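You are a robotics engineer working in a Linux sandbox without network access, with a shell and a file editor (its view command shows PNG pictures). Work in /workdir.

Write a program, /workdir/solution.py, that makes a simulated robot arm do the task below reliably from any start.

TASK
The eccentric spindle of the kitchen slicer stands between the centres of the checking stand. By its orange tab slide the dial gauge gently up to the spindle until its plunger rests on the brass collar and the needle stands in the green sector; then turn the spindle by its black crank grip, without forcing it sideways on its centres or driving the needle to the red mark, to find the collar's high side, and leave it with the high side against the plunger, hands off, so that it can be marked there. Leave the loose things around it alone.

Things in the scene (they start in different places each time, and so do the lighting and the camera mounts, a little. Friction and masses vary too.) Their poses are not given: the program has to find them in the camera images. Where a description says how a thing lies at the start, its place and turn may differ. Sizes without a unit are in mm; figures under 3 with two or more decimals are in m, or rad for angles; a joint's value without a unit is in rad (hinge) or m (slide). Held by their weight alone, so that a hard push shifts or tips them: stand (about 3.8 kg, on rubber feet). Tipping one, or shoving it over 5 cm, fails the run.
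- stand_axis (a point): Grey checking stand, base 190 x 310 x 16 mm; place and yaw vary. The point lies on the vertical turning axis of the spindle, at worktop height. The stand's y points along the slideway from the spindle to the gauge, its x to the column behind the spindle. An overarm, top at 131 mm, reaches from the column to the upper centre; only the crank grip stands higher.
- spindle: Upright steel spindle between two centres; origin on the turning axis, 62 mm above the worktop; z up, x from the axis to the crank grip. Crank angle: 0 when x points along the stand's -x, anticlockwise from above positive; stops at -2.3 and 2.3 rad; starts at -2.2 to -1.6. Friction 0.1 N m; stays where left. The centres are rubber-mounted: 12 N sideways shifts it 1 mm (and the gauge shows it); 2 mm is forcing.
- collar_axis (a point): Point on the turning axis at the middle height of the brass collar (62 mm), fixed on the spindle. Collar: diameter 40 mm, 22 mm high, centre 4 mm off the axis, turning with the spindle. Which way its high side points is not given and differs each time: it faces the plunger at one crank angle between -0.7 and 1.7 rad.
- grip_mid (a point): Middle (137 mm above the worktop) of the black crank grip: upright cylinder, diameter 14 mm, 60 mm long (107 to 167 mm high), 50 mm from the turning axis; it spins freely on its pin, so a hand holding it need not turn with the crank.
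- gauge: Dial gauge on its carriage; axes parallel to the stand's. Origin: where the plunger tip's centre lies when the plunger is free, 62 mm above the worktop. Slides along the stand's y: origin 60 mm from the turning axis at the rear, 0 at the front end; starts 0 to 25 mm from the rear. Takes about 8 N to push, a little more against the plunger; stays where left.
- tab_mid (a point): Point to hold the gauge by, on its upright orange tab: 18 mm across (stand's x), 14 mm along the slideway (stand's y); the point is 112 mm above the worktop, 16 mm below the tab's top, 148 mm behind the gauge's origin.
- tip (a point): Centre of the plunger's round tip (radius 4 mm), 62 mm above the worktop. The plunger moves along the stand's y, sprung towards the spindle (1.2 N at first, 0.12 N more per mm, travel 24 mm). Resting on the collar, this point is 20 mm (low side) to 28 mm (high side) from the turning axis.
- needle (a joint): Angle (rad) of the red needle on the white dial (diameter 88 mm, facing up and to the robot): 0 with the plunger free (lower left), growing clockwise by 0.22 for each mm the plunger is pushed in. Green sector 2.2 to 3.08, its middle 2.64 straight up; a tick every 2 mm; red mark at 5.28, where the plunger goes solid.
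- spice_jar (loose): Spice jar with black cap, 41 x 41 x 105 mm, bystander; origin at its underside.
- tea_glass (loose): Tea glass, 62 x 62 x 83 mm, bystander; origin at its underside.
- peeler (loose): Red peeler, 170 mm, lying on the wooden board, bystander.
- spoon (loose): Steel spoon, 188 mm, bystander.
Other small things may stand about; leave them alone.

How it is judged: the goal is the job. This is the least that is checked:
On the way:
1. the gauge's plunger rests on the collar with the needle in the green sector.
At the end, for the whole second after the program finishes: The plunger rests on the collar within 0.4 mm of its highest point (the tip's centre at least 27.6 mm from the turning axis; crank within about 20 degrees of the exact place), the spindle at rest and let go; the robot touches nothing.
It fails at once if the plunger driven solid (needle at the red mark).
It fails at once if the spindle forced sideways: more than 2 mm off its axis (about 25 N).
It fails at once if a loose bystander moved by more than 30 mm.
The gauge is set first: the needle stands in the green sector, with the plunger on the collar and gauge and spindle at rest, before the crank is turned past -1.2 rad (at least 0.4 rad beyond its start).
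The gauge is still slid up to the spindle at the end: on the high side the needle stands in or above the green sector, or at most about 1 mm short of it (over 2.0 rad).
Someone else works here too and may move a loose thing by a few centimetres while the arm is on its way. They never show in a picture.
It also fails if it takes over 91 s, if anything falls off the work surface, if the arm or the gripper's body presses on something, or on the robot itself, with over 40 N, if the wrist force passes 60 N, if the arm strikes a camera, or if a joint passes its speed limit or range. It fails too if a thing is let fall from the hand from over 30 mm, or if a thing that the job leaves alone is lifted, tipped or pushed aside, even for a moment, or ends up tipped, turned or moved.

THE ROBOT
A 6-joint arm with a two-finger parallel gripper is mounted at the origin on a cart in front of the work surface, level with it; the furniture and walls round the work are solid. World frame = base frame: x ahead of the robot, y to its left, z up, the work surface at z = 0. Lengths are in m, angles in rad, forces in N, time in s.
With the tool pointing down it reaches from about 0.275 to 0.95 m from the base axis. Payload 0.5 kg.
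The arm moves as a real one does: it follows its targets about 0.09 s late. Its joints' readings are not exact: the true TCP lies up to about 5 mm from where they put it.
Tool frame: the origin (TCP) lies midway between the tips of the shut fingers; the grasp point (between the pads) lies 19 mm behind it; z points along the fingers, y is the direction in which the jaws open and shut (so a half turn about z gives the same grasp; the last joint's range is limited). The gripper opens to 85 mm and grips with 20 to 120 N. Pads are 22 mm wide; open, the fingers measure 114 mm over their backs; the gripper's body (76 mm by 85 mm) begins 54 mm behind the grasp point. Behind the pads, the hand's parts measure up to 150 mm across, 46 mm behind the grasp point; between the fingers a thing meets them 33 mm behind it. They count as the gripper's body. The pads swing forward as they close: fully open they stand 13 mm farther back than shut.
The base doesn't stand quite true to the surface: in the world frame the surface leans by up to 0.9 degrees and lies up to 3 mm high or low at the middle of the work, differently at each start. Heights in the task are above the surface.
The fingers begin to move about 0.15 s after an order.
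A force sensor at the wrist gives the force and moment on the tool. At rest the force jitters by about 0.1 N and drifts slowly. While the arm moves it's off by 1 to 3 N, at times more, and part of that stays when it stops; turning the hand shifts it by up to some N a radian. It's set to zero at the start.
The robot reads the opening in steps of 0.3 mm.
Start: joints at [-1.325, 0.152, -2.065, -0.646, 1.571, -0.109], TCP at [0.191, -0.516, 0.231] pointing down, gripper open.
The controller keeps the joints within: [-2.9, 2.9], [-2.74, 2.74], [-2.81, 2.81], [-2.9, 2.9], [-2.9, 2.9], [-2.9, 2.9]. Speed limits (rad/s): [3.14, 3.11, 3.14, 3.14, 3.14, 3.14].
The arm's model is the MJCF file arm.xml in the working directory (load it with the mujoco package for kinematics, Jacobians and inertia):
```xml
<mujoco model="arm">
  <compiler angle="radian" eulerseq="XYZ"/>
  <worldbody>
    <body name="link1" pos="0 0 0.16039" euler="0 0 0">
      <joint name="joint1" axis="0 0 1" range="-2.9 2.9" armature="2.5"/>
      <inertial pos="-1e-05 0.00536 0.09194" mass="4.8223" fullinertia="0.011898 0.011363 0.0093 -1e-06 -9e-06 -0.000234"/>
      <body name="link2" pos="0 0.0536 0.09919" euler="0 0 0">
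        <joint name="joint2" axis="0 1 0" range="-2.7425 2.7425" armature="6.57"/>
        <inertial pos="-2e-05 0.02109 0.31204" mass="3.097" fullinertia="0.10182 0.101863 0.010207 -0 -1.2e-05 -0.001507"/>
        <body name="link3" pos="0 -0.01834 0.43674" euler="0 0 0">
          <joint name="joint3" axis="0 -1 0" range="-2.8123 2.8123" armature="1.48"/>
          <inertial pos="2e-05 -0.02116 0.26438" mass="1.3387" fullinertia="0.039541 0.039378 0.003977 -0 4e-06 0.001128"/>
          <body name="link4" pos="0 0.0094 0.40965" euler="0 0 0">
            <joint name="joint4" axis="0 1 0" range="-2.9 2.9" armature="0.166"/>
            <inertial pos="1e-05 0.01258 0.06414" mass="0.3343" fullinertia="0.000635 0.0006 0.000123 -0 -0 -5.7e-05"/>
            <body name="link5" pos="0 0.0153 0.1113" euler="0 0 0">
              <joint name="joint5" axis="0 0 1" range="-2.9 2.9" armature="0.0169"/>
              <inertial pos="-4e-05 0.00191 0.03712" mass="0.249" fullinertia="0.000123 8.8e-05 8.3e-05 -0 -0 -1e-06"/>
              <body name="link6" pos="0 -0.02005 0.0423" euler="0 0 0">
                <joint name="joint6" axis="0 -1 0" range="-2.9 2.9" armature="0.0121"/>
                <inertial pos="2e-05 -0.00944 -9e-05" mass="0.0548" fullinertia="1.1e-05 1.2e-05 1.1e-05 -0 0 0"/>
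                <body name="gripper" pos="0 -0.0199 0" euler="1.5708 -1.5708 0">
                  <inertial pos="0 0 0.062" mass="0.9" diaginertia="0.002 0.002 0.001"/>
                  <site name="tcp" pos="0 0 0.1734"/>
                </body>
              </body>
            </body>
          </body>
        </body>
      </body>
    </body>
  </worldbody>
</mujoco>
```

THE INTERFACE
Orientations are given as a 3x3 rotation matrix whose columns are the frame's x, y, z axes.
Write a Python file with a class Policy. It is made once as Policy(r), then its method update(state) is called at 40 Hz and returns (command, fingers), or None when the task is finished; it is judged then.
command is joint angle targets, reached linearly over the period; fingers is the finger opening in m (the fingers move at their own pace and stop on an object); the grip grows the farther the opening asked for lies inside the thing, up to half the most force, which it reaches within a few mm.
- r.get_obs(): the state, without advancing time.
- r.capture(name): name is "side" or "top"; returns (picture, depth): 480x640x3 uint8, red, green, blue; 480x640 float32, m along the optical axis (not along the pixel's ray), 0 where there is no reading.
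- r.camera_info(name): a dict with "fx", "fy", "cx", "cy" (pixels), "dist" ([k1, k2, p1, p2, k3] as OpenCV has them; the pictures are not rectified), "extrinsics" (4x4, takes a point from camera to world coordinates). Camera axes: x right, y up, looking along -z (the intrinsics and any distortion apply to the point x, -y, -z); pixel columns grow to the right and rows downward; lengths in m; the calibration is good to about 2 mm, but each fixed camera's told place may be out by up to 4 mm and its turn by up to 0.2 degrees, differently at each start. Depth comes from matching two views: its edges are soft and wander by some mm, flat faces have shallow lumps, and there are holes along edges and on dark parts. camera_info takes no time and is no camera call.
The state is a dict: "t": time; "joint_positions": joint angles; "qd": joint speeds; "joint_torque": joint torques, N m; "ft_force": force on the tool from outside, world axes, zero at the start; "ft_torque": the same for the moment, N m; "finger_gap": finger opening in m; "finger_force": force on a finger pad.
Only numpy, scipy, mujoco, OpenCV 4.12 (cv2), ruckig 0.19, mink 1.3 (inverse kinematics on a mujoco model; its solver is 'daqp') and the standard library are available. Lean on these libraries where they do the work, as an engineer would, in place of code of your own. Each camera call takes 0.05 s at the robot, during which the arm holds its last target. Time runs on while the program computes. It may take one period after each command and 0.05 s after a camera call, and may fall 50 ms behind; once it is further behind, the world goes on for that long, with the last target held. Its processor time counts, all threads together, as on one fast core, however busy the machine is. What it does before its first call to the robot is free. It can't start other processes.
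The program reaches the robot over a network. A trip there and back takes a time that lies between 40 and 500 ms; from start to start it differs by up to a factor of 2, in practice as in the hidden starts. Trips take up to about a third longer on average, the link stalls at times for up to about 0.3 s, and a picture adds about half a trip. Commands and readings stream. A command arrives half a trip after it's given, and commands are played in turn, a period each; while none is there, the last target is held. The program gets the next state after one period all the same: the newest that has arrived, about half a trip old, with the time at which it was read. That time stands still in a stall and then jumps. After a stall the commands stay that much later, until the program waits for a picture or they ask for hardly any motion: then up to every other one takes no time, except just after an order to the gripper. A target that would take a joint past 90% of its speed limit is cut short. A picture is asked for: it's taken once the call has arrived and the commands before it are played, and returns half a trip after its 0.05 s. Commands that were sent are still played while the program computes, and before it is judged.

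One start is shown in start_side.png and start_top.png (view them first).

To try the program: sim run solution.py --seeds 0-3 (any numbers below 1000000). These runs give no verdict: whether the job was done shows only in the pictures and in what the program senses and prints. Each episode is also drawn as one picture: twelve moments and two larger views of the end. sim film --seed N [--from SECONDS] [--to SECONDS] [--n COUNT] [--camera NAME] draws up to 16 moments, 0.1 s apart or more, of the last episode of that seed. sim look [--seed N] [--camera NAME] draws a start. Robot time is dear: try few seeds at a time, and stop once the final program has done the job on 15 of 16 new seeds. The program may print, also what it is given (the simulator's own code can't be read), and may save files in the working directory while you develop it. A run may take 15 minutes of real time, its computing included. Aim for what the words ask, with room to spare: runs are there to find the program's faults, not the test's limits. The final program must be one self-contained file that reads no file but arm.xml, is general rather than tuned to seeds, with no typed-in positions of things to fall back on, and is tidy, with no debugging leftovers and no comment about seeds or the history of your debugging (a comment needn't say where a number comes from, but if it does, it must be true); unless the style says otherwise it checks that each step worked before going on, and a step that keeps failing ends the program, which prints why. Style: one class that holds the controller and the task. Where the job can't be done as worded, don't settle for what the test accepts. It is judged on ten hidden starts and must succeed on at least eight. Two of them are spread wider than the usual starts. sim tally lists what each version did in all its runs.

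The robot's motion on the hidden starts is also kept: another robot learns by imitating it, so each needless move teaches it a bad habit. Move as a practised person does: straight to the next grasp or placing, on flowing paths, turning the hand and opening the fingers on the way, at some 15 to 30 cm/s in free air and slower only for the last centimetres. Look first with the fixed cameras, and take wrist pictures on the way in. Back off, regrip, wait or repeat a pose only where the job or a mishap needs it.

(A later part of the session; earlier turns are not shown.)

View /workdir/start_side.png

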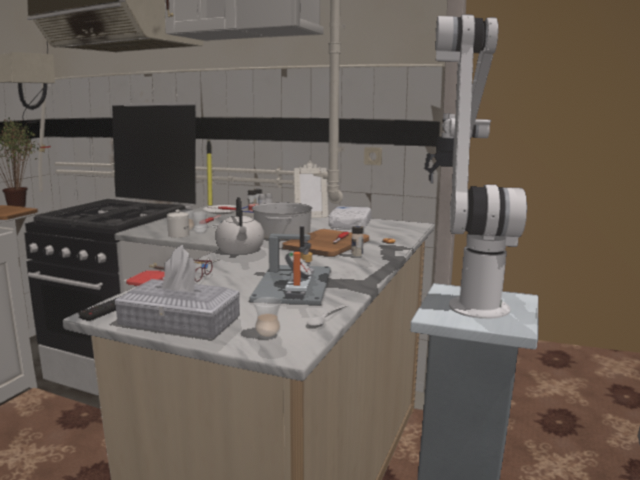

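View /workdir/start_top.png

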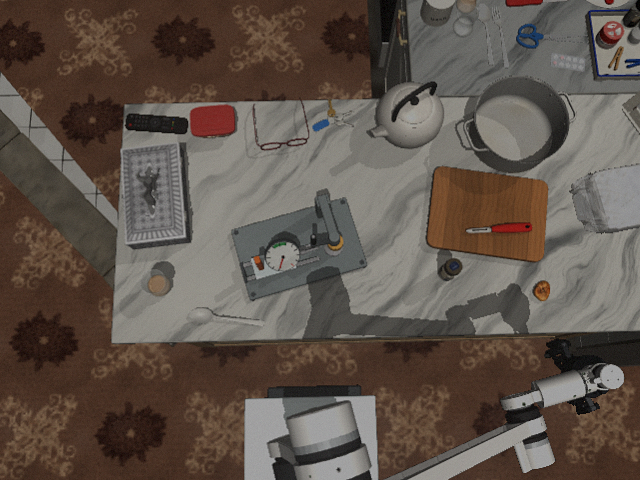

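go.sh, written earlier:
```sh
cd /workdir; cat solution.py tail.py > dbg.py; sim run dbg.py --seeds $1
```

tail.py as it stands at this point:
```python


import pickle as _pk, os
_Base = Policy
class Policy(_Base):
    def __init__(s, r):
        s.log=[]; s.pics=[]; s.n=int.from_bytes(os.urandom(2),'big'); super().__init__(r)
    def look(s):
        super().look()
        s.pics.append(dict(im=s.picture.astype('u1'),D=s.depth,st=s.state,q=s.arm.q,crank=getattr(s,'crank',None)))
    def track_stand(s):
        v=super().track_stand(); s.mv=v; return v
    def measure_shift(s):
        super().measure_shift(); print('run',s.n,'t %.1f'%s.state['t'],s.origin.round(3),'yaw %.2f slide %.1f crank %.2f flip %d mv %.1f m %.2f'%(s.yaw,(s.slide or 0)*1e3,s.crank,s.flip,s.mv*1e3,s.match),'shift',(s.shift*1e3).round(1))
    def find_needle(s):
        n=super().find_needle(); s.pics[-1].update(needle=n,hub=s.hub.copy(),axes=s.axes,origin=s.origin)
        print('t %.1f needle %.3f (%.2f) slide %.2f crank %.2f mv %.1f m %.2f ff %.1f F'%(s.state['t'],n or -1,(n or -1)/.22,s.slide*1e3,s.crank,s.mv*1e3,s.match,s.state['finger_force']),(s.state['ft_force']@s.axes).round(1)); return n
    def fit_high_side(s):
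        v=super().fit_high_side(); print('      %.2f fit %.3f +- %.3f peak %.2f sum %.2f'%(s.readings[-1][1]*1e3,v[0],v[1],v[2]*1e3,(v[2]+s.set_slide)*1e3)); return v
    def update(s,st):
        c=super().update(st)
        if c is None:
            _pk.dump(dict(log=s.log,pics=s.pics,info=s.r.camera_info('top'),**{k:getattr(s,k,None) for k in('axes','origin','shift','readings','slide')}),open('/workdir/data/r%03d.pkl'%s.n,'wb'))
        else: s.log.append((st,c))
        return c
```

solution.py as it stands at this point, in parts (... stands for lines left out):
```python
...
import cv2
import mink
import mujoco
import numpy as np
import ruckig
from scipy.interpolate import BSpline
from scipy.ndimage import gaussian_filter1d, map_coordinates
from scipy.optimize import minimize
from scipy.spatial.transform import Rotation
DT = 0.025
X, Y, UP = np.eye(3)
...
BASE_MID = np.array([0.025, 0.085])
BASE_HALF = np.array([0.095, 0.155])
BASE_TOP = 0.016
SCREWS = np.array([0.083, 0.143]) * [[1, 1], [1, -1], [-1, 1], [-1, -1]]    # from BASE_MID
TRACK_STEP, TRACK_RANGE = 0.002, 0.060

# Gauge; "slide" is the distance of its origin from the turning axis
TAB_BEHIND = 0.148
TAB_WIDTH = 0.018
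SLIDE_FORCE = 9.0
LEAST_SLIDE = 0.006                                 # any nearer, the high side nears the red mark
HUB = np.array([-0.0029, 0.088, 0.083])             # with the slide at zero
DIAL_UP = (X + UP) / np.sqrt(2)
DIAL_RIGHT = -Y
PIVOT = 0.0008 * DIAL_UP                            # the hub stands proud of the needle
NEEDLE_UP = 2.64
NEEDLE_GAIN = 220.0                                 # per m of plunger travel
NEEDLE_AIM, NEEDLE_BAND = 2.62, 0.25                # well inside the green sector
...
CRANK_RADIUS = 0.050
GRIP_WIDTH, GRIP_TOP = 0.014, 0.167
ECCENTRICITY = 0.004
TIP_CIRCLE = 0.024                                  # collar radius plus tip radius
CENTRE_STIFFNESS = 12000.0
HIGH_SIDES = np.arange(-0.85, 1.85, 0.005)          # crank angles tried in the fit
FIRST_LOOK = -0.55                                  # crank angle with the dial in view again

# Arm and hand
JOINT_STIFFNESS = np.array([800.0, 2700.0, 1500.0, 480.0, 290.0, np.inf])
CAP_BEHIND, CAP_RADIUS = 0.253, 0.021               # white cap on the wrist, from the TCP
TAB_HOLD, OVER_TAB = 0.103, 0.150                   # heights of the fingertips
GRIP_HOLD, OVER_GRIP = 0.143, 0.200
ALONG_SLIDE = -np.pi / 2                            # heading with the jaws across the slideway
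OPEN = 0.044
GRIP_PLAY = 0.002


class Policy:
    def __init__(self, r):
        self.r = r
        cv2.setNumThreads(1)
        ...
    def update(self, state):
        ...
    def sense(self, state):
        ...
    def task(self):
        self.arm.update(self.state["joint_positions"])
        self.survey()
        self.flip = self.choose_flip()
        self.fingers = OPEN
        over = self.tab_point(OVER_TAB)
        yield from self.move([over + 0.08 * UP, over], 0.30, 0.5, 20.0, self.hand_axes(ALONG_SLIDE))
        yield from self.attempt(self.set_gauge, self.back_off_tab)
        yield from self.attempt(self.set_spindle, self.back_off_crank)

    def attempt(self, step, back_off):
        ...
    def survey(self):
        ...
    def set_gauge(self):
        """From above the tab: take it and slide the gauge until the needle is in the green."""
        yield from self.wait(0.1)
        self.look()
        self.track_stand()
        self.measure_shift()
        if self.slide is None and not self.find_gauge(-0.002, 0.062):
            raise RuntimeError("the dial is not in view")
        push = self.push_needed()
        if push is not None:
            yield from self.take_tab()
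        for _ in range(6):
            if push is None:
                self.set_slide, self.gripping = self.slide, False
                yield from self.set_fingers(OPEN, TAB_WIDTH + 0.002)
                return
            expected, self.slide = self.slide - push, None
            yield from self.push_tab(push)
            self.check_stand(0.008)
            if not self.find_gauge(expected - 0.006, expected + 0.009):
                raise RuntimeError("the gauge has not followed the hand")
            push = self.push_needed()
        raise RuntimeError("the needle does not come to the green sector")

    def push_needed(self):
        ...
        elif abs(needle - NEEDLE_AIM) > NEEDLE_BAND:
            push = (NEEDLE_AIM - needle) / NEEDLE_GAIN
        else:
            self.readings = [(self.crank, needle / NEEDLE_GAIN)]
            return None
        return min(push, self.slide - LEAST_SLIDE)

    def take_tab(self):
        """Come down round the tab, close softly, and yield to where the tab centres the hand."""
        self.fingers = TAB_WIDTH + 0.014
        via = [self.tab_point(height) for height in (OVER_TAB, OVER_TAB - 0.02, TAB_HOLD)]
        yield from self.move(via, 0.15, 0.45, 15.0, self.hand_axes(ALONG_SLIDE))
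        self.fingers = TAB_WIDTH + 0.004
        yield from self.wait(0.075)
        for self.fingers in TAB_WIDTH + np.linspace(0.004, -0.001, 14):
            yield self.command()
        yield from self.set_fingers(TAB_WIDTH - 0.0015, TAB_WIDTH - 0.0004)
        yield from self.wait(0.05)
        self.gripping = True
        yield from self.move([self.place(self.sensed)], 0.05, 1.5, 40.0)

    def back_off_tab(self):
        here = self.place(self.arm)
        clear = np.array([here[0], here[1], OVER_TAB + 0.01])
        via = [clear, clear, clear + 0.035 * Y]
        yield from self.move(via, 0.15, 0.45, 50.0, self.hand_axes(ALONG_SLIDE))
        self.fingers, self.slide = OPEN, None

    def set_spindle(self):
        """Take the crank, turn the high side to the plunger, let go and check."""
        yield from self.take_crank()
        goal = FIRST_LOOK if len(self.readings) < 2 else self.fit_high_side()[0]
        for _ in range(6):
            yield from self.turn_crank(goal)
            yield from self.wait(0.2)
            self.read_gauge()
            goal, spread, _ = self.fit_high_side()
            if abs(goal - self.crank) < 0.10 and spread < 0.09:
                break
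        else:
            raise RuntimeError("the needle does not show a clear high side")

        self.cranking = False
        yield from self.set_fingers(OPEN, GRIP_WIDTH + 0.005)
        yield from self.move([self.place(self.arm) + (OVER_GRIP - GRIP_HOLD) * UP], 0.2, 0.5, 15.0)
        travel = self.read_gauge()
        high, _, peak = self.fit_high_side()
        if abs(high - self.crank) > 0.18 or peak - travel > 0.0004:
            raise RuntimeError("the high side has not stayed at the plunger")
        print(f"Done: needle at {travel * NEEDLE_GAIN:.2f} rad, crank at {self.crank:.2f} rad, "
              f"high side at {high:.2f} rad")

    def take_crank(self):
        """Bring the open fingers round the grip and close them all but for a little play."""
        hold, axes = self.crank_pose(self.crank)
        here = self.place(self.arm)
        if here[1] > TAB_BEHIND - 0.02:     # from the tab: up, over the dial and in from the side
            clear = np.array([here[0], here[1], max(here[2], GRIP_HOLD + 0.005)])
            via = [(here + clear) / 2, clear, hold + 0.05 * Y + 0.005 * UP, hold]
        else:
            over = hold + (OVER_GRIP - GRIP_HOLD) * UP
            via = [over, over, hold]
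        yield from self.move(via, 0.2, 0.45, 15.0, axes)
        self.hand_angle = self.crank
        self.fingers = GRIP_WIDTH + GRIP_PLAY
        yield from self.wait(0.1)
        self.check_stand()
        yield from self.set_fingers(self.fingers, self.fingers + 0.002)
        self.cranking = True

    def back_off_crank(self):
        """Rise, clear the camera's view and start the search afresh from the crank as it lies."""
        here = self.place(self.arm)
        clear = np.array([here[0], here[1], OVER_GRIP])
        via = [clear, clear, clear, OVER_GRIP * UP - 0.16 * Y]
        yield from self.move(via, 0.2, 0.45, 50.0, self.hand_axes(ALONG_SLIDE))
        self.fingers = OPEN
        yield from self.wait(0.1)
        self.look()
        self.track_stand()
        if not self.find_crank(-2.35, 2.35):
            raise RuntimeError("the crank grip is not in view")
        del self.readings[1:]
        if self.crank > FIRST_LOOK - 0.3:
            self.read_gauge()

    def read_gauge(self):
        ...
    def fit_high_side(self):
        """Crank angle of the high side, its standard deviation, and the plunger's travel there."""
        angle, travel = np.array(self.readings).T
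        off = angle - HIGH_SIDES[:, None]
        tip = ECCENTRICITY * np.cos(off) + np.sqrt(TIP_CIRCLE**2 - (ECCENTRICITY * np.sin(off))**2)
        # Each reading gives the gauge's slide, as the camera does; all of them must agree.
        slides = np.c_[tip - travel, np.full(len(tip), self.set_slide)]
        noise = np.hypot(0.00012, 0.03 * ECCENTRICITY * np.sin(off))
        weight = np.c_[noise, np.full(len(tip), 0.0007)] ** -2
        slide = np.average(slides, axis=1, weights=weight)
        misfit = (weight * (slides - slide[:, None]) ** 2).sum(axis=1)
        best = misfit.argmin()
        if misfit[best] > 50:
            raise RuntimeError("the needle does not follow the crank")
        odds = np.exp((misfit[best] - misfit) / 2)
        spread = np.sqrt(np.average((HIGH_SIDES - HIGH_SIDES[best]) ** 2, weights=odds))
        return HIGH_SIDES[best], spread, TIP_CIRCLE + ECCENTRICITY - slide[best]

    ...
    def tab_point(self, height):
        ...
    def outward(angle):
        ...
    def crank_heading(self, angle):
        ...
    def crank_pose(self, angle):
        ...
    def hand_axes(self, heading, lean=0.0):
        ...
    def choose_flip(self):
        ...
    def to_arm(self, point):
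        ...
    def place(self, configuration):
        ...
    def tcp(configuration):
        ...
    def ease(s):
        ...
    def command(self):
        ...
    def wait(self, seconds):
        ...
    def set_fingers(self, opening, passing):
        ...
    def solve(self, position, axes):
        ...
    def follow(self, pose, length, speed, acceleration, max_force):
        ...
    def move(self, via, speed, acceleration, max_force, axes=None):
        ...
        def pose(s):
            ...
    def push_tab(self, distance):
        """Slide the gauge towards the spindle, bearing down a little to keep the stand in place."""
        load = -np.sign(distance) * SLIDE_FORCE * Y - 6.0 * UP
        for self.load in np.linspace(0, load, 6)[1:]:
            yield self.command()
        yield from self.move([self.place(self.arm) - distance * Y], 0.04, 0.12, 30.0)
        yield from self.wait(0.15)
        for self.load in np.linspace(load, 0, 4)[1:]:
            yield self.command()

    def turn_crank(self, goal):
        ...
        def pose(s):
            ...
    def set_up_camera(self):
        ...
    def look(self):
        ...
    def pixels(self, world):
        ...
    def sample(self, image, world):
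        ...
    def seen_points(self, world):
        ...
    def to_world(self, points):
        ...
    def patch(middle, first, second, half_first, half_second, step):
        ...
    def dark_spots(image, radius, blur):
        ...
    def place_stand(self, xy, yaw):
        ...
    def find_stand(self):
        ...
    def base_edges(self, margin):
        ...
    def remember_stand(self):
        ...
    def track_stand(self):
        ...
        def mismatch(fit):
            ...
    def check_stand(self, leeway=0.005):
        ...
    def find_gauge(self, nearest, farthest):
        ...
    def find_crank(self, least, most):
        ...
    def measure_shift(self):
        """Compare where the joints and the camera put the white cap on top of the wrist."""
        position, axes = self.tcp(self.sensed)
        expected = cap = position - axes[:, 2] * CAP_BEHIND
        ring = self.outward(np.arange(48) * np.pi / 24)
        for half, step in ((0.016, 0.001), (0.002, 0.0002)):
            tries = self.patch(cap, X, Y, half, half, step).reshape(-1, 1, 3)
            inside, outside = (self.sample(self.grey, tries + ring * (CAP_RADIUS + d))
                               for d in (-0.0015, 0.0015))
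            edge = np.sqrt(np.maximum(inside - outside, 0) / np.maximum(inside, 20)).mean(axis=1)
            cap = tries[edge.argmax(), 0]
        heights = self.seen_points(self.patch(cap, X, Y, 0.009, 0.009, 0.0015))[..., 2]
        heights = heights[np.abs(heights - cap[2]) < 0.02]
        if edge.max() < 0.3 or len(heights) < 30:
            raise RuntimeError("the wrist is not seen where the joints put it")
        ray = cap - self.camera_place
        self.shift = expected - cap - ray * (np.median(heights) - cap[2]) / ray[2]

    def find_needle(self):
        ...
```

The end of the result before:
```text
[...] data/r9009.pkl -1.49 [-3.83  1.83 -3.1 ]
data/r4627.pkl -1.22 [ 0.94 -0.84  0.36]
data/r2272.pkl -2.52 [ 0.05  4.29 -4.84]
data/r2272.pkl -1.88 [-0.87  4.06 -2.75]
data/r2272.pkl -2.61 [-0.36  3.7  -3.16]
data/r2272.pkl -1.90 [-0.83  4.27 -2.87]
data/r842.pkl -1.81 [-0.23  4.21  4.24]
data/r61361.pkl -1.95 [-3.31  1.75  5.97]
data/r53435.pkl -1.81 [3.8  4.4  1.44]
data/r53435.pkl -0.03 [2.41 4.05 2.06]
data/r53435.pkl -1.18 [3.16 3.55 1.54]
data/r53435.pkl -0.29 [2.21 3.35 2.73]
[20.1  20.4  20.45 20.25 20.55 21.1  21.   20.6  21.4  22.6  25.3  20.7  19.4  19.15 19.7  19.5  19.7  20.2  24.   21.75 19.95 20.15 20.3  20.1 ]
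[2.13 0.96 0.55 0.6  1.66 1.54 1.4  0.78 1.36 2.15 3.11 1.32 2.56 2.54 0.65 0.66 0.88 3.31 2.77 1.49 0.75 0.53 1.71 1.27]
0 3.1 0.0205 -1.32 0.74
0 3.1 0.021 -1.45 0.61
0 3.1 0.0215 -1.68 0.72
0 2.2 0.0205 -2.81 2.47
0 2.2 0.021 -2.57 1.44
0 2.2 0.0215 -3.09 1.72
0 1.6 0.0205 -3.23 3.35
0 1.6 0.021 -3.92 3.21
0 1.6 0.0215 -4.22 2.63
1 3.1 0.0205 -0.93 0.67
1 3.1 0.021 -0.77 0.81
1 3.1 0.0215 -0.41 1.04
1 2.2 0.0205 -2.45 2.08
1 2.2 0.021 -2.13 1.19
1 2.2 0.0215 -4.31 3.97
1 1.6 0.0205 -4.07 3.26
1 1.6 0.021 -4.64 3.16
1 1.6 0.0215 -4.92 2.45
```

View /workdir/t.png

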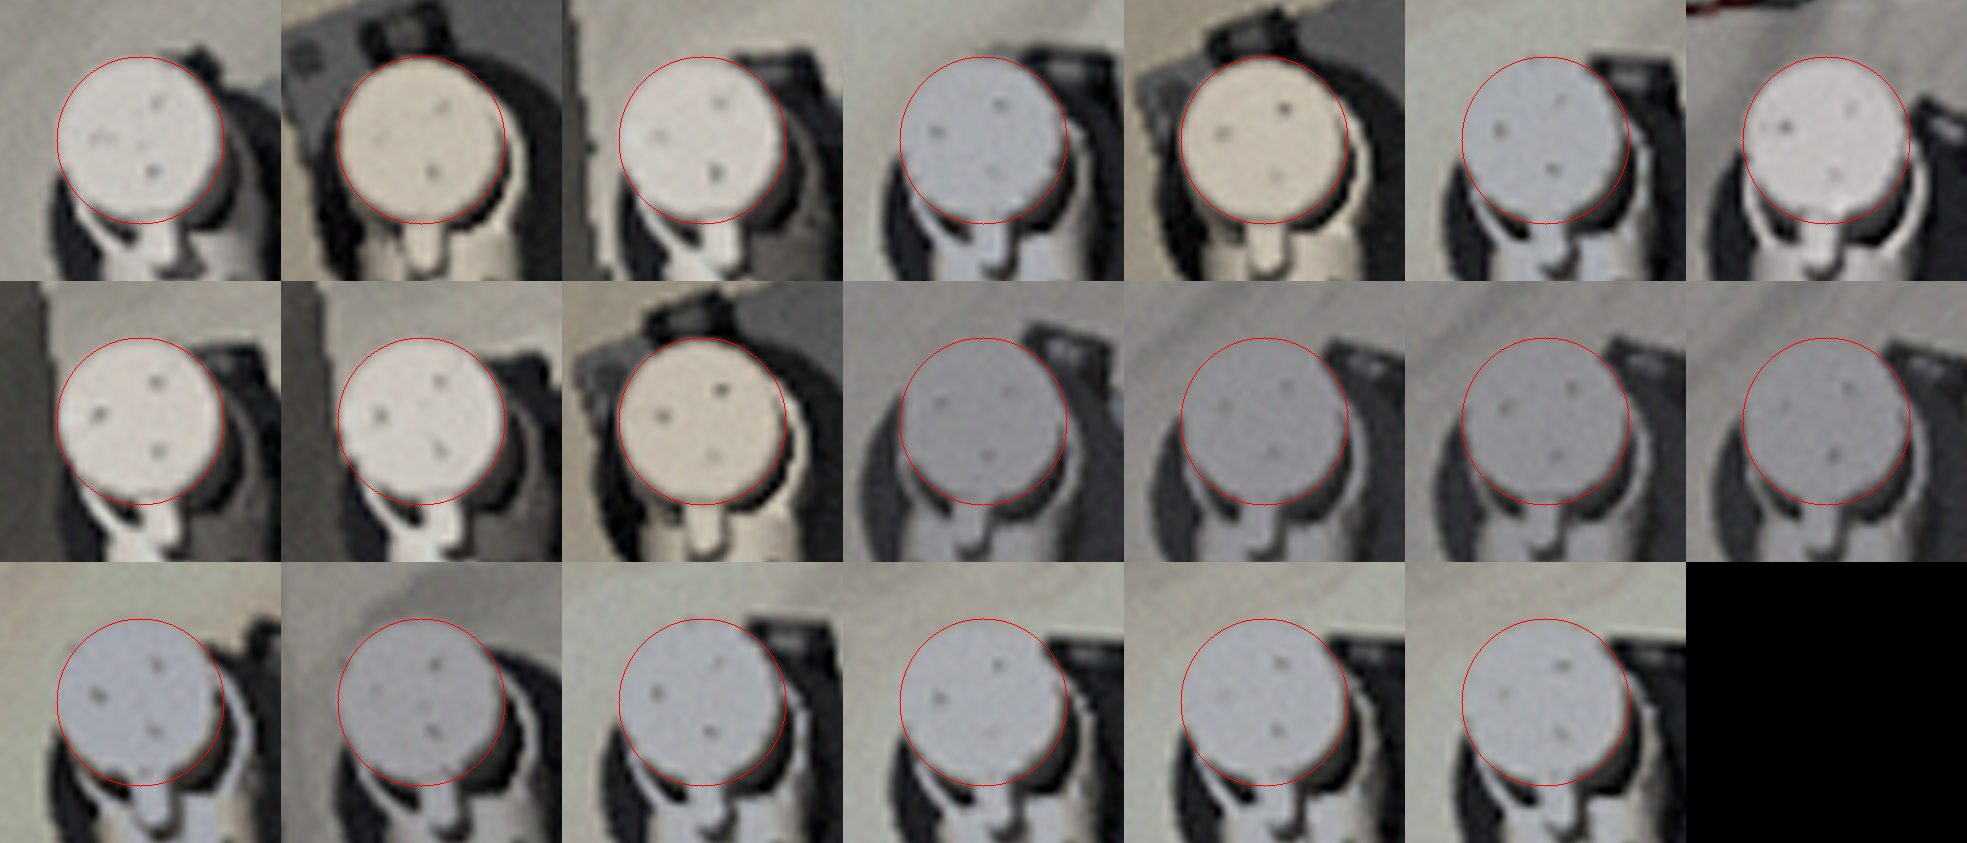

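```bash
cd /workdir; python - <<'E'
s=open('capt.py').read(); s=s[:s.index('def est')].replace("            print(f,","            (f,")
s+='''
def est(p,ex,R,zw,pw,neg,dd):
    cap=ex; an=np.arange(48)*np.pi/24; ring=np.c_[np.cos(an),np.sin(an),0*an]
    for h,st in((.016,.001),(.002,.0002)):
        t=p.patch(cap,X,Y,h,h,st).reshape(-1,1,3); i,o=(p.sample(p.picture,t+ring*(R+d)) for d in(-dd,dd))
        d=i-o; e=((np.abs(d).mean(2)*np.where(d.mean(2)>0,1,neg))**pw).mean(1)/np.maximum(i.mean((1,2)),20)**pw*np.sqrt(i.mean((1,2))/150); cap=t[e.argmax(),0]
    hs=p.seen_points(p.patch(cap,X,Y,zw,zw,.001))[...,2]; hs=hs[abs(hs-cap[2])<.02]; ray=cap-p.camera_place
    return ex-cap-ray*(np.median(hs)-cap[2])/ray[2]
for pw,neg in((.5,0),(.5,.5),(.75,.3),(1,0)):
 for dd in(.001,.0015):
  for R in(.0195,.02,.0204):
    e=np.array([(t-est(p,ex,R,.009,pw,neg,dd)@p.axes[:,0])*1e3 for p,t,ex,_ in C]); print(pw,neg,dd,R,'%.2f %.2f'%(e.mean(),e.std()),e.round(1) if R==.02 else '')
'''
open('capt2.py','w').write(s)
E
python capt2.py | tail -24
```

```text
0.5 0 0.001 0.0195 -1.10 0.82 
0.5 0 0.001 0.02 -1.06 0.73 [-0.2 -0.2  0.1 -1.1 -0.1 -1.4 -1.  -0.9 -0.9 -0.5 -2.  -2.1 -2.2 -1.7 -1.4 -2.1 -1.6  0.  -1.2 -0.7]
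0.5 0 0.001 0.0204 -1.09 0.65 
0.5 0 0.0015 0.0195 -1.11 0.82 
0.5 0 0.0015 0.02 -1.11 0.72 [-0.2 -0.2  0.1 -1.3 -0.2 -1.4 -0.9 -1.1 -1.1 -0.5 -2.  -1.9 -2.2 -2.  -1.6 -1.9 -1.9  0.  -1.2 -0.7]
0.5 0 0.0015 0.0204 -1.13 0.73 
0.5 0.5 0.001 0.0195 -1.21 0.82 
0.5 0.5 0.001 0.02 -1.13 0.76 [-0.2 -0.2  0.1 -1.1 -0.3 -1.2 -1.1 -1.1 -1.3 -0.7 -2.  -2.3 -2.2 -2.1 -1.6 -2.1 -1.6  0.  -1.  -0.7]
0.5 0.5 0.001 0.0204 -1.14 0.66 
0.5 0.5 0.0015 0.0195 -1.25 0.80 
0.5 0.5 0.0015 0.02 -1.16 0.74 [-0.2 -0.2 -0.2 -1.3 -0.2 -1.4 -1.4 -1.1 -1.1 -0.5 -2.  -2.1 -2.4 -2.  -1.6 -1.9 -1.9  0.  -1.2 -0.7]
0.5 0.5 0.0015 0.0204 -1.17 0.65 
0.75 0.3 0.001 0.0195 -1.20 0.86 
0.75 0.3 0.001 0.02 -1.12 0.73 [-0.2 -0.2  0.1 -1.1 -0.2 -1.2 -1.1 -1.1 -1.3 -0.7 -2.  -2.1 -2.4 -1.9 -1.4 -2.1 -1.6 -0.2 -1.  -0.7]
0.75 0.3 0.001 0.0204 -1.09 0.68 
0.75 0.3 0.0015 0.0195 -1.31 0.86 
0.75 0.3 0.0015 0.02 -1.16 0.72 [-0.2 -0.3 -0.2 -1.3 -0.3 -1.4 -1.4 -1.1 -1.1 -0.5 -2.2 -2.1 -2.4 -2.  -1.6 -1.9 -1.7  0.  -1.  -0.7]
0.75 0.3 0.0015 0.0204 -1.10 0.67 
1 0 0.001 0.0195 -1.26 0.89 
1 0 0.001 0.02 -1.12 0.74 [-0.  -0.2  0.1 -1.1 -0.2 -1.2 -1.1 -1.1 -1.3 -0.7 -2.  -2.1 -2.4 -1.9 -1.4 -2.1 -1.6 -0.2 -1.  -0.7]
1 0 0.001 0.0204 -1.04 0.68 
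1 0 0.0015 0.0195 -1.34 0.86 
1 0 0.0015 0.02 -1.20 0.73 [-0.2 -0.5 -0.2 -1.1 -0.5 -1.  -1.4 -1.1 -1.3 -0.7 -2.4 -2.1 -2.4 -2.1 -1.6 -2.1 -1.7  0.  -1.  -0.7]
1 0 0.0015 0.0204 -1.07 0.69
```

```bash
cd /workdir; python - <<'E'
s=open('solution.py').read()
def rep(a,b):
    global s
    assert s.count(a)==1,a
    s=s.replace(a,b)
def between(a,b,new):
    global s
    i=s.index(a); j=s.index(b,i); s=s[:i]+new+s[j:]
between("    def take_tab","    def back_off_tab",'''    def take_tab(self):
        """Come down round the tab, close to just short of it, centre by touch, and grip.

        The pads' friction would lock any offset in as a lasting force on the stand.
        """
        axes = self.hand_axes(ALONG_SLIDE)
        self.fingers = TAB_WIDTH + 0.012
        via = [self.tab_point(height) for height in (OVER_TAB, OVER_TAB - 0.02, TAB_HOLD)]
        yield from self.move(via, 0.15, 0.45, 15.0, axes)
        unloaded = self.state["ft_force"]
        for self.fingers in TAB_WIDTH + np.linspace(0.005, 0.0008, 11):
            yield self.command()
        yield from self.set_fingers(self.fingers, self.fingers + 0.0007)
        yield from self.wait(0.05)

        point = self.place(self.sensed)
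        for _ in range(round(2.5 / DT)):
            if self.state["finger_force"] < 0.7:
                break
            point += X * 0.0015 * DT * np.sign((self.state["ft_force"] - unloaded) @ self.axes @ X)
            self.solve(self.to_arm(point), axes)
            yield self.command()
        else:
            raise RuntimeError("the fingers do not centre on the tab")
        yield from self.set_fingers(TAB_WIDTH - 0.0015, TAB_WIDTH - 0.0004)
        yield from self.wait(0.05)
        self.gripping = True

''')
rep("- 6.0 * UP","- 4.0 * UP")
rep("0.04, 0.12, 30.0","0.04, 0.12, 35.0")
rep("CAP_BEHIND, CAP_RADIUS = 0.253, 0.021               # white cap on the wrist, from the TCP\n","CAP_BEHIND, CAP_RADIUS = 0.253, 0.0204              # white cap on the wrist, from the TCP\nCAP_INWARD = 0.0011                                 # the camera puts it this much nearer the base\n")
rep("""        expected = cap = position - axes[:, 2] * CAP_BEHIND
""","""        radial = position * [1, 1, 0] / np.linalg.norm(position[:2])
        expected = cap = position - axes[:, 2] * CAP_BEHIND - radial * CAP_INWARD
""")
between("            inside, outside = (self.sample(self.grey","            cap = tries[edge",'''            inside, outside = (self.sample(self.picture, tries + ring * (CAP_RADIUS + d))
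                               for d in (-0.0015, 0.0015))
            # The cap is brighter than the hand below it, but not always than the worktop.
            jump = inside - outside
            jump = np.abs(jump).mean(axis=2) * np.where(jump.mean(axis=2) > 0, 1.0, 0.5)
            edge = np.sqrt(jump).mean(axis=1)
''')
rep("if edge.max() < 0.3 or","self.edge = edge.max()\n        if edge.max() < 3.0 or")
open('solution.py','w').write(s)
E
sed -i "s/'shift',(s.shift\*1e3).round(1))/'shift',(s.shift*1e3).round(1),'edge %.1f'%s.edge)/" tail.py
sh go.sh 4-7 | cut -c1-170; python ofs.py -4
```

```text
seed 4: ran (17.95 s, 0.08 s of it while the program computed)
  peaks (forces smoothed over 0.04 s; joint_speed as a share of its limit): {'wrist_N': 15.25, 'joint_speed': 0.38}
  printed:
    run 37081 t 3.8 [ 0.529 -0.07   0.002] yaw -0.05 slide 39.8 crank -1.85 flip 1 mv 0.1 m 0.51 shift [2.6 3.4 1.4] edge 6.2
    t 7.7 needle 1.189 (5.41) slide 14.71 crank -1.85 mv 0.1 m 0.61 ff 35.0 F [-1.7  4.7  3.7]
    t 8.9 needle 2.700 (12.27) slide 7.57 crank -1.85 mv 0.3 m 0.59 ff 34.8 F [0.6 8.9 0.3]
    t 13.1 needle 3.657 (16.62) slide 7.66 crank -0.52 mv 0.1 m 0.61 ff 0.0 F [ 0.2  0.2 -0.2]
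          16.63 fit 0.795 +- 0.089 peak 19.90 sum 27.47
    t 15.2 needle 4.401 (20.01) slide 7.44 crank 0.84 mv 0.3 m 0.53 ff 0.0 F [ 0.2 -0.3 -0.1]
          20.01 fit 0.820 +- 0.049 peak 19.98 sum 27.55
    t 16.6 needle 4.401 (20.00) slide 7.93 crank 0.84 mv 0.5 m 0.52 ff 0.0 F [ 0.5 -0.  -0.1]
          20.00 fit 0.825 +- 0.044 peak 19.99 sum 27.56
    Done: needle at 4.40 rad, crank at 0.84 rad, high side at 0.83 rad
seed 5: ran (18.14 s, 0.12 s of it while the program computed)
  peaks (forces smoothed over 0.04 s; joint_speed as a share of its limit): {'wrist_N': 11.48, 'joint_speed': 0.39}
  printed:
    run 25583 t 3.9 [ 0.465 -0.033 -0.005] yaw -0.28 slide 48.9 crank -2.19 flip 1 mv 0.3 m 0.50 shift [-1.8  3.8  4.2] edge 6.0
    t 7.5 needle 1.026 (4.66) slide 14.64 crank -2.19 mv 0.1 m 0.60 ff 35.8 F [ 4.9  4.9 -3.5]
    t 8.8 needle 2.488 (11.31) slide 7.72 crank -2.19 mv 0.1 m 0.61 ff 35.7 F [ 5.9  6.9 -4.8]
    t 13.2 needle 3.494 (15.88) slide 7.94 crank -0.51 mv 0.2 m 0.75 ff 1.7 F [ 3.1  1.9 -3. ]
          16.02 fit 0.795 +- 0.058 peak 19.30 sum 27.02
    t 15.4 needle 4.243 (19.29) slide 7.90 crank 0.84 mv 0.2 m 0.69 ff 0.0 F [ 0.4 -0.2 -0.1]
          19.29 fit 0.795 +- 0.047 peak 19.29 sum 27.02
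    t 16.8 needle 4.244 (19.29) slide 7.80 crank 0.84 mv 0.1 m 0.65 ff 0.0 F [-0.2 -0.3 -0. ]
          19.29 fit 0.795 +- 0.044 peak 19.29 sum 27.02
    Done: needle at 4.24 rad, crank at 0.84 rad, high side at 0.80 rad
seed 6: ran (17.94 s, 0.07 s of it while the program computed)
  peaks (forces smoothed over 0.04 s; joint_speed as a share of its limit): {'wrist_N': 19.78, 'joint_speed': 0.36}
  printed:
    run 28544 t 3.7 [ 0.456 -0.18   0.005] yaw -0.23 slide 43.5 crank -1.61 flip 1 mv 0.3 m 0.50 shift [-1.2  4.1 -4.7] edge 6.3
    t 7.8 needle 1.785 (8.11) slide 14.54 crank -1.61 mv 0.5 m 0.72 ff 37.9 F [-6.   4.2 12.7]
    t 9.0 needle 2.549 (11.59) slide 11.67 crank -1.61 mv 0.0 m 0.75 ff 37.5 F [-4.9  6.5  9.5]
    t 13.3 needle 3.424 (15.56) slide 11.76 crank -0.53 mv 0.2 m 0.60 ff 0.2 F [ 0.2  0.5 -0.4]
          15.58 fit 0.075 +- 0.167 peak 16.38 sum 28.05
    t 15.1 needle 3.682 (16.74) slide 11.50 crank 0.10 mv 0.2 m 0.51 ff 0.0 F [-0.1  0.   0.4]
          16.74 fit 0.180 +- 0.056 peak 16.73 sum 28.40
    t 16.6 needle 3.691 (16.78) slide 11.56 crank 0.10 mv 0.3 m 0.53 ff 0.0 F [-0.2  0.2 -0. ]
          16.78 fit 0.190 +- 0.049 peak 16.76 sum 28.43
    Done: needle at 3.69 rad, crank at 0.10 rad, high side at 0.19 rad
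seed 7: ran (18.43 s, 0.09 s of it while the program computed)
  peaks (forces smoothed over 0.04 s; joint_speed as a share of its limit): {'wrist_N': 12.61, 'joint_speed': 0.38}
  printed:
    run 9486 t 4.2 [ 0.467  0.002 -0.007] yaw -0.46 slide 59.2 crank -2.02 flip 1 mv 0.1 m 0.59 shift [-4.9  1.   5.9] edge 6.5
    t 8.6 needle 1.943 (8.83) slide 13.06 crank -2.02 mv 0.1 m 0.60 ff 37.0 F [2.4 5.6 2. ]
    t 9.7 needle 2.578 (11.72) slide 10.63 crank -2.02 mv 0.0 m 0.61 ff 36.9 F [2.3 7.5 1. ]
    t 14.4 needle 3.572 (16.24) slide 11.22 crank -0.51 mv 0.2 m 0.69 ff 0.4 F [0.5 0.5 0.7]
          16.27 fit -0.370 +- 0.231 peak 16.35 sum 26.99
    t 15.6 needle 3.563 (16.20) slide 11.26 crank -0.37 mv 0.1 m 0.71 ff 1.5 F [ 2.1  1.7 -3.3]
          16.35 fit -0.370 +- 0.086 peak 16.35 sum 26.99
    t 17.1 needle 3.593 (16.33) slide 11.09 crank -0.37 mv 0.0 m 0.70 ff 0.0 F [-0.1 -0.2 -0.3]
          16.33 fit -0.375 +- 0.066 peak 16.34 sum 26.98
    Done: needle at 3.59 rad, crank at -0.37 rad, high side at -0.37 rad
seed 4 drawn, picture: /workdir/pics/film_32_4.png
seed 5 drawn, picture: /workdir/pics/film_32_5.png
seed 6 drawn, picture: /workdir/pics/film_32_6.png
seed 7 drawn, picture: /workdir/pics/film_32_7.png
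4 run
data/r37081.pkl [ 0.53 -0.07  0.  ] yaw -0.05 ['e -0.6 F [-8. -2. 11.]']
data/r25583.pkl [ 0.47 -0.03 -0.01] yaw -0.28 ['e -0.3 F [-4. -3.  8.]']
data/r28544.pkl [ 0.46 -0.18  0.01] yaw -0.23 ['e -1.2 F [-5. -2.  9.]']
data/r9486.pkl [ 0.47  0.   -0.01] yaw -0.47 ['e -0.8 F [-1. -2.  3.]']
```

```bash
cd /workdir; python - <<'E'
s=open('solution.py').read()
def rep(a,b):
    global s
    assert s.count(a)==1,a
    s=s.replace(a,b)
def between(a,b,new):
    global s
    i=s.index(a); j=s.index(b,i); s=s[:i]+new+s[j:]
rep("TAB_HOLD, OVER_TAB = 0.103, 0.150                   # heights of the fingertips","TAB_HOLD, OVER_TAB = 0.103, 0.128                   # heights of the TCP")
rep("OPEN = 0.044\n","WIDE, OPEN = 0.085, 0.044\n")
rep("""        self.fingers = OPEN
        over = self.tab_point(OVER_TAB)
        yield from self.move([over + 0.08 * UP, over]""","""        self.fingers = WIDE     # wide open, the fingers clear the tab even if the stand is moved
        over = self.tab_point(OVER_TAB)
        yield from self.move([over + 0.11 * UP, over]""")
rep("""        yield from self.wait(0.1)
        self.look()
        self.track_stand()
        self.measure_shift()""","""        yield from self.wait(0.2)
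        self.look()
        self.track_stand()
        self.measure_shift()""")
between("        self.fingers = TAB_WIDTH + 0.012","        for self.fingers in",'''        over, hold = self.tab_point(OVER_TAB), self.tab_point(TAB_HOLD)
        if np.linalg.norm((over - self.place(self.arm))[:2]) > 0.012:
            yield from self.move([over], 0.15, 0.6, 15.0, axes)
        self.fingers = TAB_WIDTH + 0.016
        yield from self.move([over, (over + hold) / 2, hold], 0.1, 0.4, 15.0, axes)
        self.fingers = TAB_WIDTH + 0.005
        yield from self.wait(0.05)
        unloaded = self.state["ft_force"]
''')
rep("""        clear = np.array([here[0], here[1], OVER_TAB + 0.01])
        via = [clear, clear, clear + 0.035 * Y]
        yield from self.move(via, 0.15, 0.45, 50.0, self.hand_axes(ALONG_SLIDE))
        self.fingers, self.slide = OPEN, None""","""        clear = np.array([here[0], here[1], OVER_TAB + 0.025])
        via = [clear, clear, clear + 0.035 * Y]
        yield from self.move(via, 0.15, 0.45, 55.0, self.hand_axes(ALONG_SLIDE))
        self.fingers, self.slide = WIDE, None""")
rep("via, 0.2, 0.45, 50.0","via, 0.2, 0.45, 55.0")
rep("""        angle, travel = np.array(self.readings).T
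""","""        angle, travel = np.array(self.readings).T
        give = (SPRING_FORCE + SPRING_RATE * travel) / CENTRE_STIFFNESS
""")
rep("np.c_[tip - travel,","np.c_[tip - give - travel,")
rep("TIP_CIRCLE + ECCENTRICITY - slide[best]","TIP_CIRCLE + ECCENTRICITY - give.max() - slide[best]")
rep("SLIDE_FORCE = 9.0\n","SLIDE_FORCE = 9.0\nSPRING_FORCE, SPRING_RATE = 1.2, 120.0              # of the plunger\n")
open('solution.py','w').write(s)
E
cat > kin.py <<'E'
import numpy as np, solution as S
rg=np.random.default_rng(1); lo=np.full(6,9.);hi=-lo;vm=np.zeros(6); bad=0
for i in range(60):
    p=S.Policy(None); q0=np.array([-1.325,.152,-2.065,-.646,1.571,-.109]); p.arm.update(q0); p.worktop=np.zeros(3)
    c=[rg.choice([.39,.68]),rg.choice([-.28,.12]),rg.choice([-.75,.65])] if i<30 else [rg.uniform(.39,.68),rg.uniform(-.28,.12),rg.uniform(-.75,.65)]
    p.place_stand(np.array(c[:2]),c[2]); p.slide=.06; p.crank=-2.2; p.flip=p.choose_flip(); p.fingers=.05; p.state=dict(ft_force=np.zeros(3),finger_force=0)
    def seq():
        o=p.tab_point(.128); yield from p.move([o+.11*S.UP,o],.3,.5,20,p.hand_axes(S.ALONG_SLIDE))
        h,a=p.crank_pose(-2.2); yield from p.move([h],.2,.45,20,a); p.hand_angle=-2.2
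        yield from p.turn_crank(1.85)
        yield from p.move([S.OVER_GRIP*S.UP-.16*S.Y],.2,.45,20,p.hand_axes(S.ALONG_SLIDE))
        yield from p.move([p.crank_pose(1.85)[0]],.2,.45,20,p.crank_pose(1.85)[1])
    try: Q=np.array([q for q,_ in seq()])
    except RuntimeError as e: print(c,p.flip,e,p.arm.q); continue
    lo=np.minimum(lo,Q.min(0));hi=np.maximum(hi,Q.max(0));vm=np.maximum(vm,abs(np.diff(Q,axis=0)).max(0)/.025)
print(lo.round(2),hi.round(2),vm.round(2))
E
OMP_NUM_THREADS=1 python kin.py; sh go.sh 12-17 | cut -c1-170 | grep -v drawn; python ofs.py -6
```

```text
[-1.32 -0.8  -2.79 -1.54  1.26 -2.7 ] [ 0.67  0.91 -1.03 -0.15  1.95  2.69] [1.28 0.94 1.09 1.34 0.82 3.45]
seed 12: ran (18.51 s, 0.09 s of it while the program computed)
  peaks (forces smoothed over 0.04 s; joint_speed as a share of its limit): {'wrist_N': 12.01, 'joint_speed': 0.45}
  printed:
    run 38159 t 3.8 [ 0.426 -0.126  0.002] yaw -0.66 slide 43.1 crank -1.99 flip 1 mv 0.2 m 0.51 shift [-0.8  1.7 -2. ] edge 7.4
    t 7.5 needle 1.501 (6.82) slide 13.01 crank -1.99 mv 0.2 m 0.55 ff 36.1 F [ 4.1  6.4 -6. ]
    t 8.7 needle 2.552 (11.60) slide 7.70 crank -1.99 mv 0.0 m 0.57 ff 36.0 F [ 4.7  8.1 -7.1]
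    t 13.2 needle 3.281 (14.91) slide 8.10 crank -0.50 mv 0.4 m 0.62 ff 0.5 F [ 0.4  0.8 -0.5]
          14.95 fit 1.150 +- 0.053 peak 19.58 sum 27.28
    t 15.6 needle 4.290 (19.50) slide 7.65 crank 1.17 mv 0.3 m 0.63 ff 1.6 F [-1.7  2.8  3.2]
          19.72 fit 1.170 +- 0.045 peak 19.62 sum 27.32
    t 17.1 needle 4.336 (19.71) slide 7.41 crank 1.17 mv 0.1 m 0.60 ff 0.0 F [-0.1 -0.4 -0.2]
          19.71 fit 1.175 +- 0.043 peak 19.65 sum 27.35
    Done: needle at 4.34 rad, crank at 1.17 rad, high side at 1.18 rad
seed 13: ran (17.01 s, 0.09 s of it while the program computed)
  peaks (forces smoothed over 0.04 s; joint_speed as a share of its limit): {'wrist_N': 23.15, 'joint_speed': 0.29}; upsets: ['stand was moved 32 mm at 2.5 s']
  printed:
    run 54350 t 4.1 [ 0.523 -0.068  0.007] yaw 0.06 slide 43.8 crank -2.16 flip 1 mv 32.1 m 0.50 shift [-2.9  3.5 -7.1] edge 7.2
    t 8.4 needle 2.103 (9.56) slide 13.88 crank -2.16 mv 0.2 m 0.67 ff 35.9 F [-7.7  4.9 10.5]
    t 9.5 needle 2.521 (11.46) slide 11.77 crank -2.16 mv 0.2 m 0.66 ff 36.3 F [-9.2  6.6 13.5]
    t 14.2 needle 3.464 (15.74) slide 11.81 crank -0.54 mv 0.8 m 0.59 ff 0.1 F [0.5 0.5 0.1]
          15.76 fit -0.585 +- 0.050 peak 15.77 sum 27.53
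    t 15.6 needle 3.486 (15.85) slide 11.80 crank -0.54 mv 0.2 m 0.55 ff 0.0 F [ 0.1 -0.3 -0.3]
          15.85 fit -0.575 +- 0.047 peak 15.81 sum 27.57
    Done: needle at 3.49 rad, crank at -0.54 rad, high side at -0.57 rad
seed 14: ran (18.09 s, 0.1 s of it while the program computed)
  peaks (forces smoothed over 0.04 s; joint_speed as a share of its limit): {'wrist_N': 13.65, 'joint_speed': 0.36}
  printed:
    run 63626 t 3.8 [ 0.561 -0.109 -0.002] yaw 0.51 slide 41.4 crank -1.84 flip 1 mv 0.4 m 0.68 shift [-0.4 -2.3  0.7] edge 9.2
    t 7.6 needle 1.694 (7.70) slide 13.10 crank -1.84 mv 0.5 m 0.70 ff 36.6 F [ 7.1  5.9 -0.7]
    t 8.8 needle 2.548 (11.58) slide 9.54 crank -1.84 mv 0.2 m 0.71 ff 36.8 F [6.9 7.6 0.9]
    t 13.2 needle 3.653 (16.61) slide 9.88 crank -0.48 mv 0.3 m 0.52 ff 0.0 F [ 0.3  0.3 -0. ]
          16.61 fit 0.375 +- 0.165 peak 18.15 sum 27.69
    t 15.1 needle 3.957 (17.99) slide 10.09 crank 0.37 mv 0.3 m 0.50 ff 1.7 F [0.8 3.2 3.3]
          18.27 fit 0.415 +- 0.056 peak 18.26 sum 27.80
    t 16.7 needle 4.007 (18.21) slide 9.50 crank 0.37 mv 0.2 m 0.51 ff 0.0 F [ 0.3 -0.  -0.1]
          18.21 fit 0.410 +- 0.047 peak 18.24 sum 27.78
    Done: needle at 4.01 rad, crank at 0.37 rad, high side at 0.41 rad
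seed 15: ran (29.9 s, 0.09 s of it while the program computed)
  peaks (forces smoothed over 0.04 s; joint_speed as a share of its limit): {'wrist_N': 52.78, 'joint_speed': 0.29}
  printed:
    run 19541 t 4.0 [ 0.604 -0.115 -0.004] yaw -0.13 slide 41.7 crank -1.87 flip 1 mv 0.1 m 0.52 shift [-1.4  1.5 -0.6] edge 6.8
    Trying again: the hand meets 35 N
    run 19541 t 10.2 [ 0.604 -0.115 -0.004] yaw -0.13 slide 0.0 crank -1.87 flip 1 mv 0.2 m 0.54 shift [-1.3  1.2  0.2] edge 5.5
    Trying again: the hand meets 37 N
    run 19541 t 16.6 [ 0.604 -0.115 -0.004] yaw -0.13 slide 0.0 crank -1.87 flip 1 mv 0.6 m 0.53 shift [-1.  1. -0.] edge 5.5
    Trying again: the hand meets 35 N
    run 19541 t 23.0 [ 0.604 -0.115 -0.004] yaw -0.13 slide 0.0 crank -1.87 flip 1 mv 0.4 m 0.52 shift [-0.6  1.  -1.5] edge 5.4
    t 23.0 needle -0.004 (-0.02) slide 24.47 crank -1.87 mv 0.4 m 0.52 ff 0.0 F [0.  0.  0.4]
    Stopped: the hand meets 37 N
seed 16: ran (18.84 s, 0.09 s of it while the program computed)
  peaks (forces smoothed over 0.04 s; joint_speed as a share of its limit): {'wrist_N': 20.66, 'joint_speed': 0.44}; upsets: ['stand was moved 20 mm at 2.5 s']
  printed:
    run 58427 t 4.1 [0.528 0.002 0.004] yaw -0.05 slide 38.2 crank -1.85 flip 1 mv 20.0 m 0.46 shift [ 0.3  5.8 -3.2] edge 6.8
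    t 8.2 needle 1.753 (7.97) slide 12.03 crank -1.85 mv 0.3 m 0.48 ff 37.5 F [-6.6  5.6  7.2]
    t 9.3 needle 2.493 (11.33) slide 8.52 crank -1.85 mv 0.3 m 0.48 ff 37.4 F [-5.7  8.6  6.4]
    t 13.4 needle 2.780 (12.64) slide 8.81 crank -0.51 mv 0.2 m 0.61 ff 1.5 F [ 2.6  1.9 -3.6]
          12.76 fit 1.630 +- 0.048 peak 19.14 sum 27.66
    t 16.1 needle 4.237 (19.26) slide 8.51 crank 1.65 mv 0.4 m 0.53 ff 0.1 F [-0.2  0.2  0.4]
          19.27 fit 1.640 +- 0.045 peak 19.15 sum 27.67
    t 17.5 needle 4.230 (19.23) slide 8.92 crank 1.65 mv 0.5 m 0.54 ff 0.0 F [0.2 0.4 0.1]
          19.23 fit 1.645 +- 0.044 peak 19.18 sum 27.69
    Done: needle at 4.23 rad, crank at 1.65 rad, high side at 1.65 rad
seed 17: ran (18.69 s, 0.14 s of it while the program computed)
  peaks (forces smoothed over 0.04 s; joint_speed as a share of its limit): {'wrist_N': 18.49, 'joint_speed': 0.39}
  printed:
    run 31422 t 4.0 [ 0.628 -0.147 -0.005] yaw 0.24 slide 49.6 crank -2.11 flip 1 mv 0.5 m 0.65 shift [0.9 2.  2.7] edge 6.8
    t 7.8 needle 0.832 (3.78) slide 16.26 crank -2.11 mv 0.8 m 0.66 ff 37.6 F [ 5.1  4.7 -1.7]
    t 9.1 needle 2.457 (11.17) slide 8.92 crank -2.11 mv 0.1 m 0.67 ff 37.8 F [ 4.7  6.6 -0.9]
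    t 13.7 needle 3.476 (15.80) slide 9.30 crank -0.52 mv 0.1 m 0.58 ff 0.6 F [1.  0.6 1.3]
          15.85 fit 0.755 +- 0.070 peak 18.99 sum 27.91
    t 15.8 needle 4.126 (18.76) slide 8.99 crank 0.71 mv 0.1 m 0.50 ff 0.9 F [-0.1  1.8 -1.5]
          18.90 fit 0.745 +- 0.053 peak 18.92 sum 27.85
    t 17.3 needle 4.156 (18.89) slide 9.14 crank 0.71 mv 0.1 m 0.54 ff 0.0 F [-0.2 -0.1  0.1]
          18.89 fit 0.740 +- 0.049 peak 18.91 sum 27.83
    Done: needle at 4.16 rad, crank at 0.71 rad, high side at 0.74 rad
6 run
data/r54350.pkl [ 0.52 -0.07  0.01] yaw 0.06 ['e -0.6 F [-11.   0.  15.]']
data/r63626.pkl [ 0.56 -0.11 -0.  ] yaw 0.51 ['e 0.4 F [4. 2. 0.]']
data/r38159.pkl [ 0.43 -0.13  0.  ] yaw -0.66 ['e -0.4 F [-3. -1.  4.]']
data/r19541.pkl [ 0.6  -0.12 -0.  ] yaw -0.13 ['e 0.8 F [-17.  -3.  19.]', 'e 0.8 F [-16.  -1.  19.]', 'e 0.6 F [-18.  -3.  21.]', 'e 0.4 F [-16.  -2.  19.]']
data/r31422.pkl [ 0.63 -0.15 -0.01] yaw 0.24 ['e -0.6 F [-10.   2.  14.]']
data/r58427.pkl [0.53 0.   0.  ] yaw -0.05 ['e -0.5 F [-7. -1. 10.]']
```

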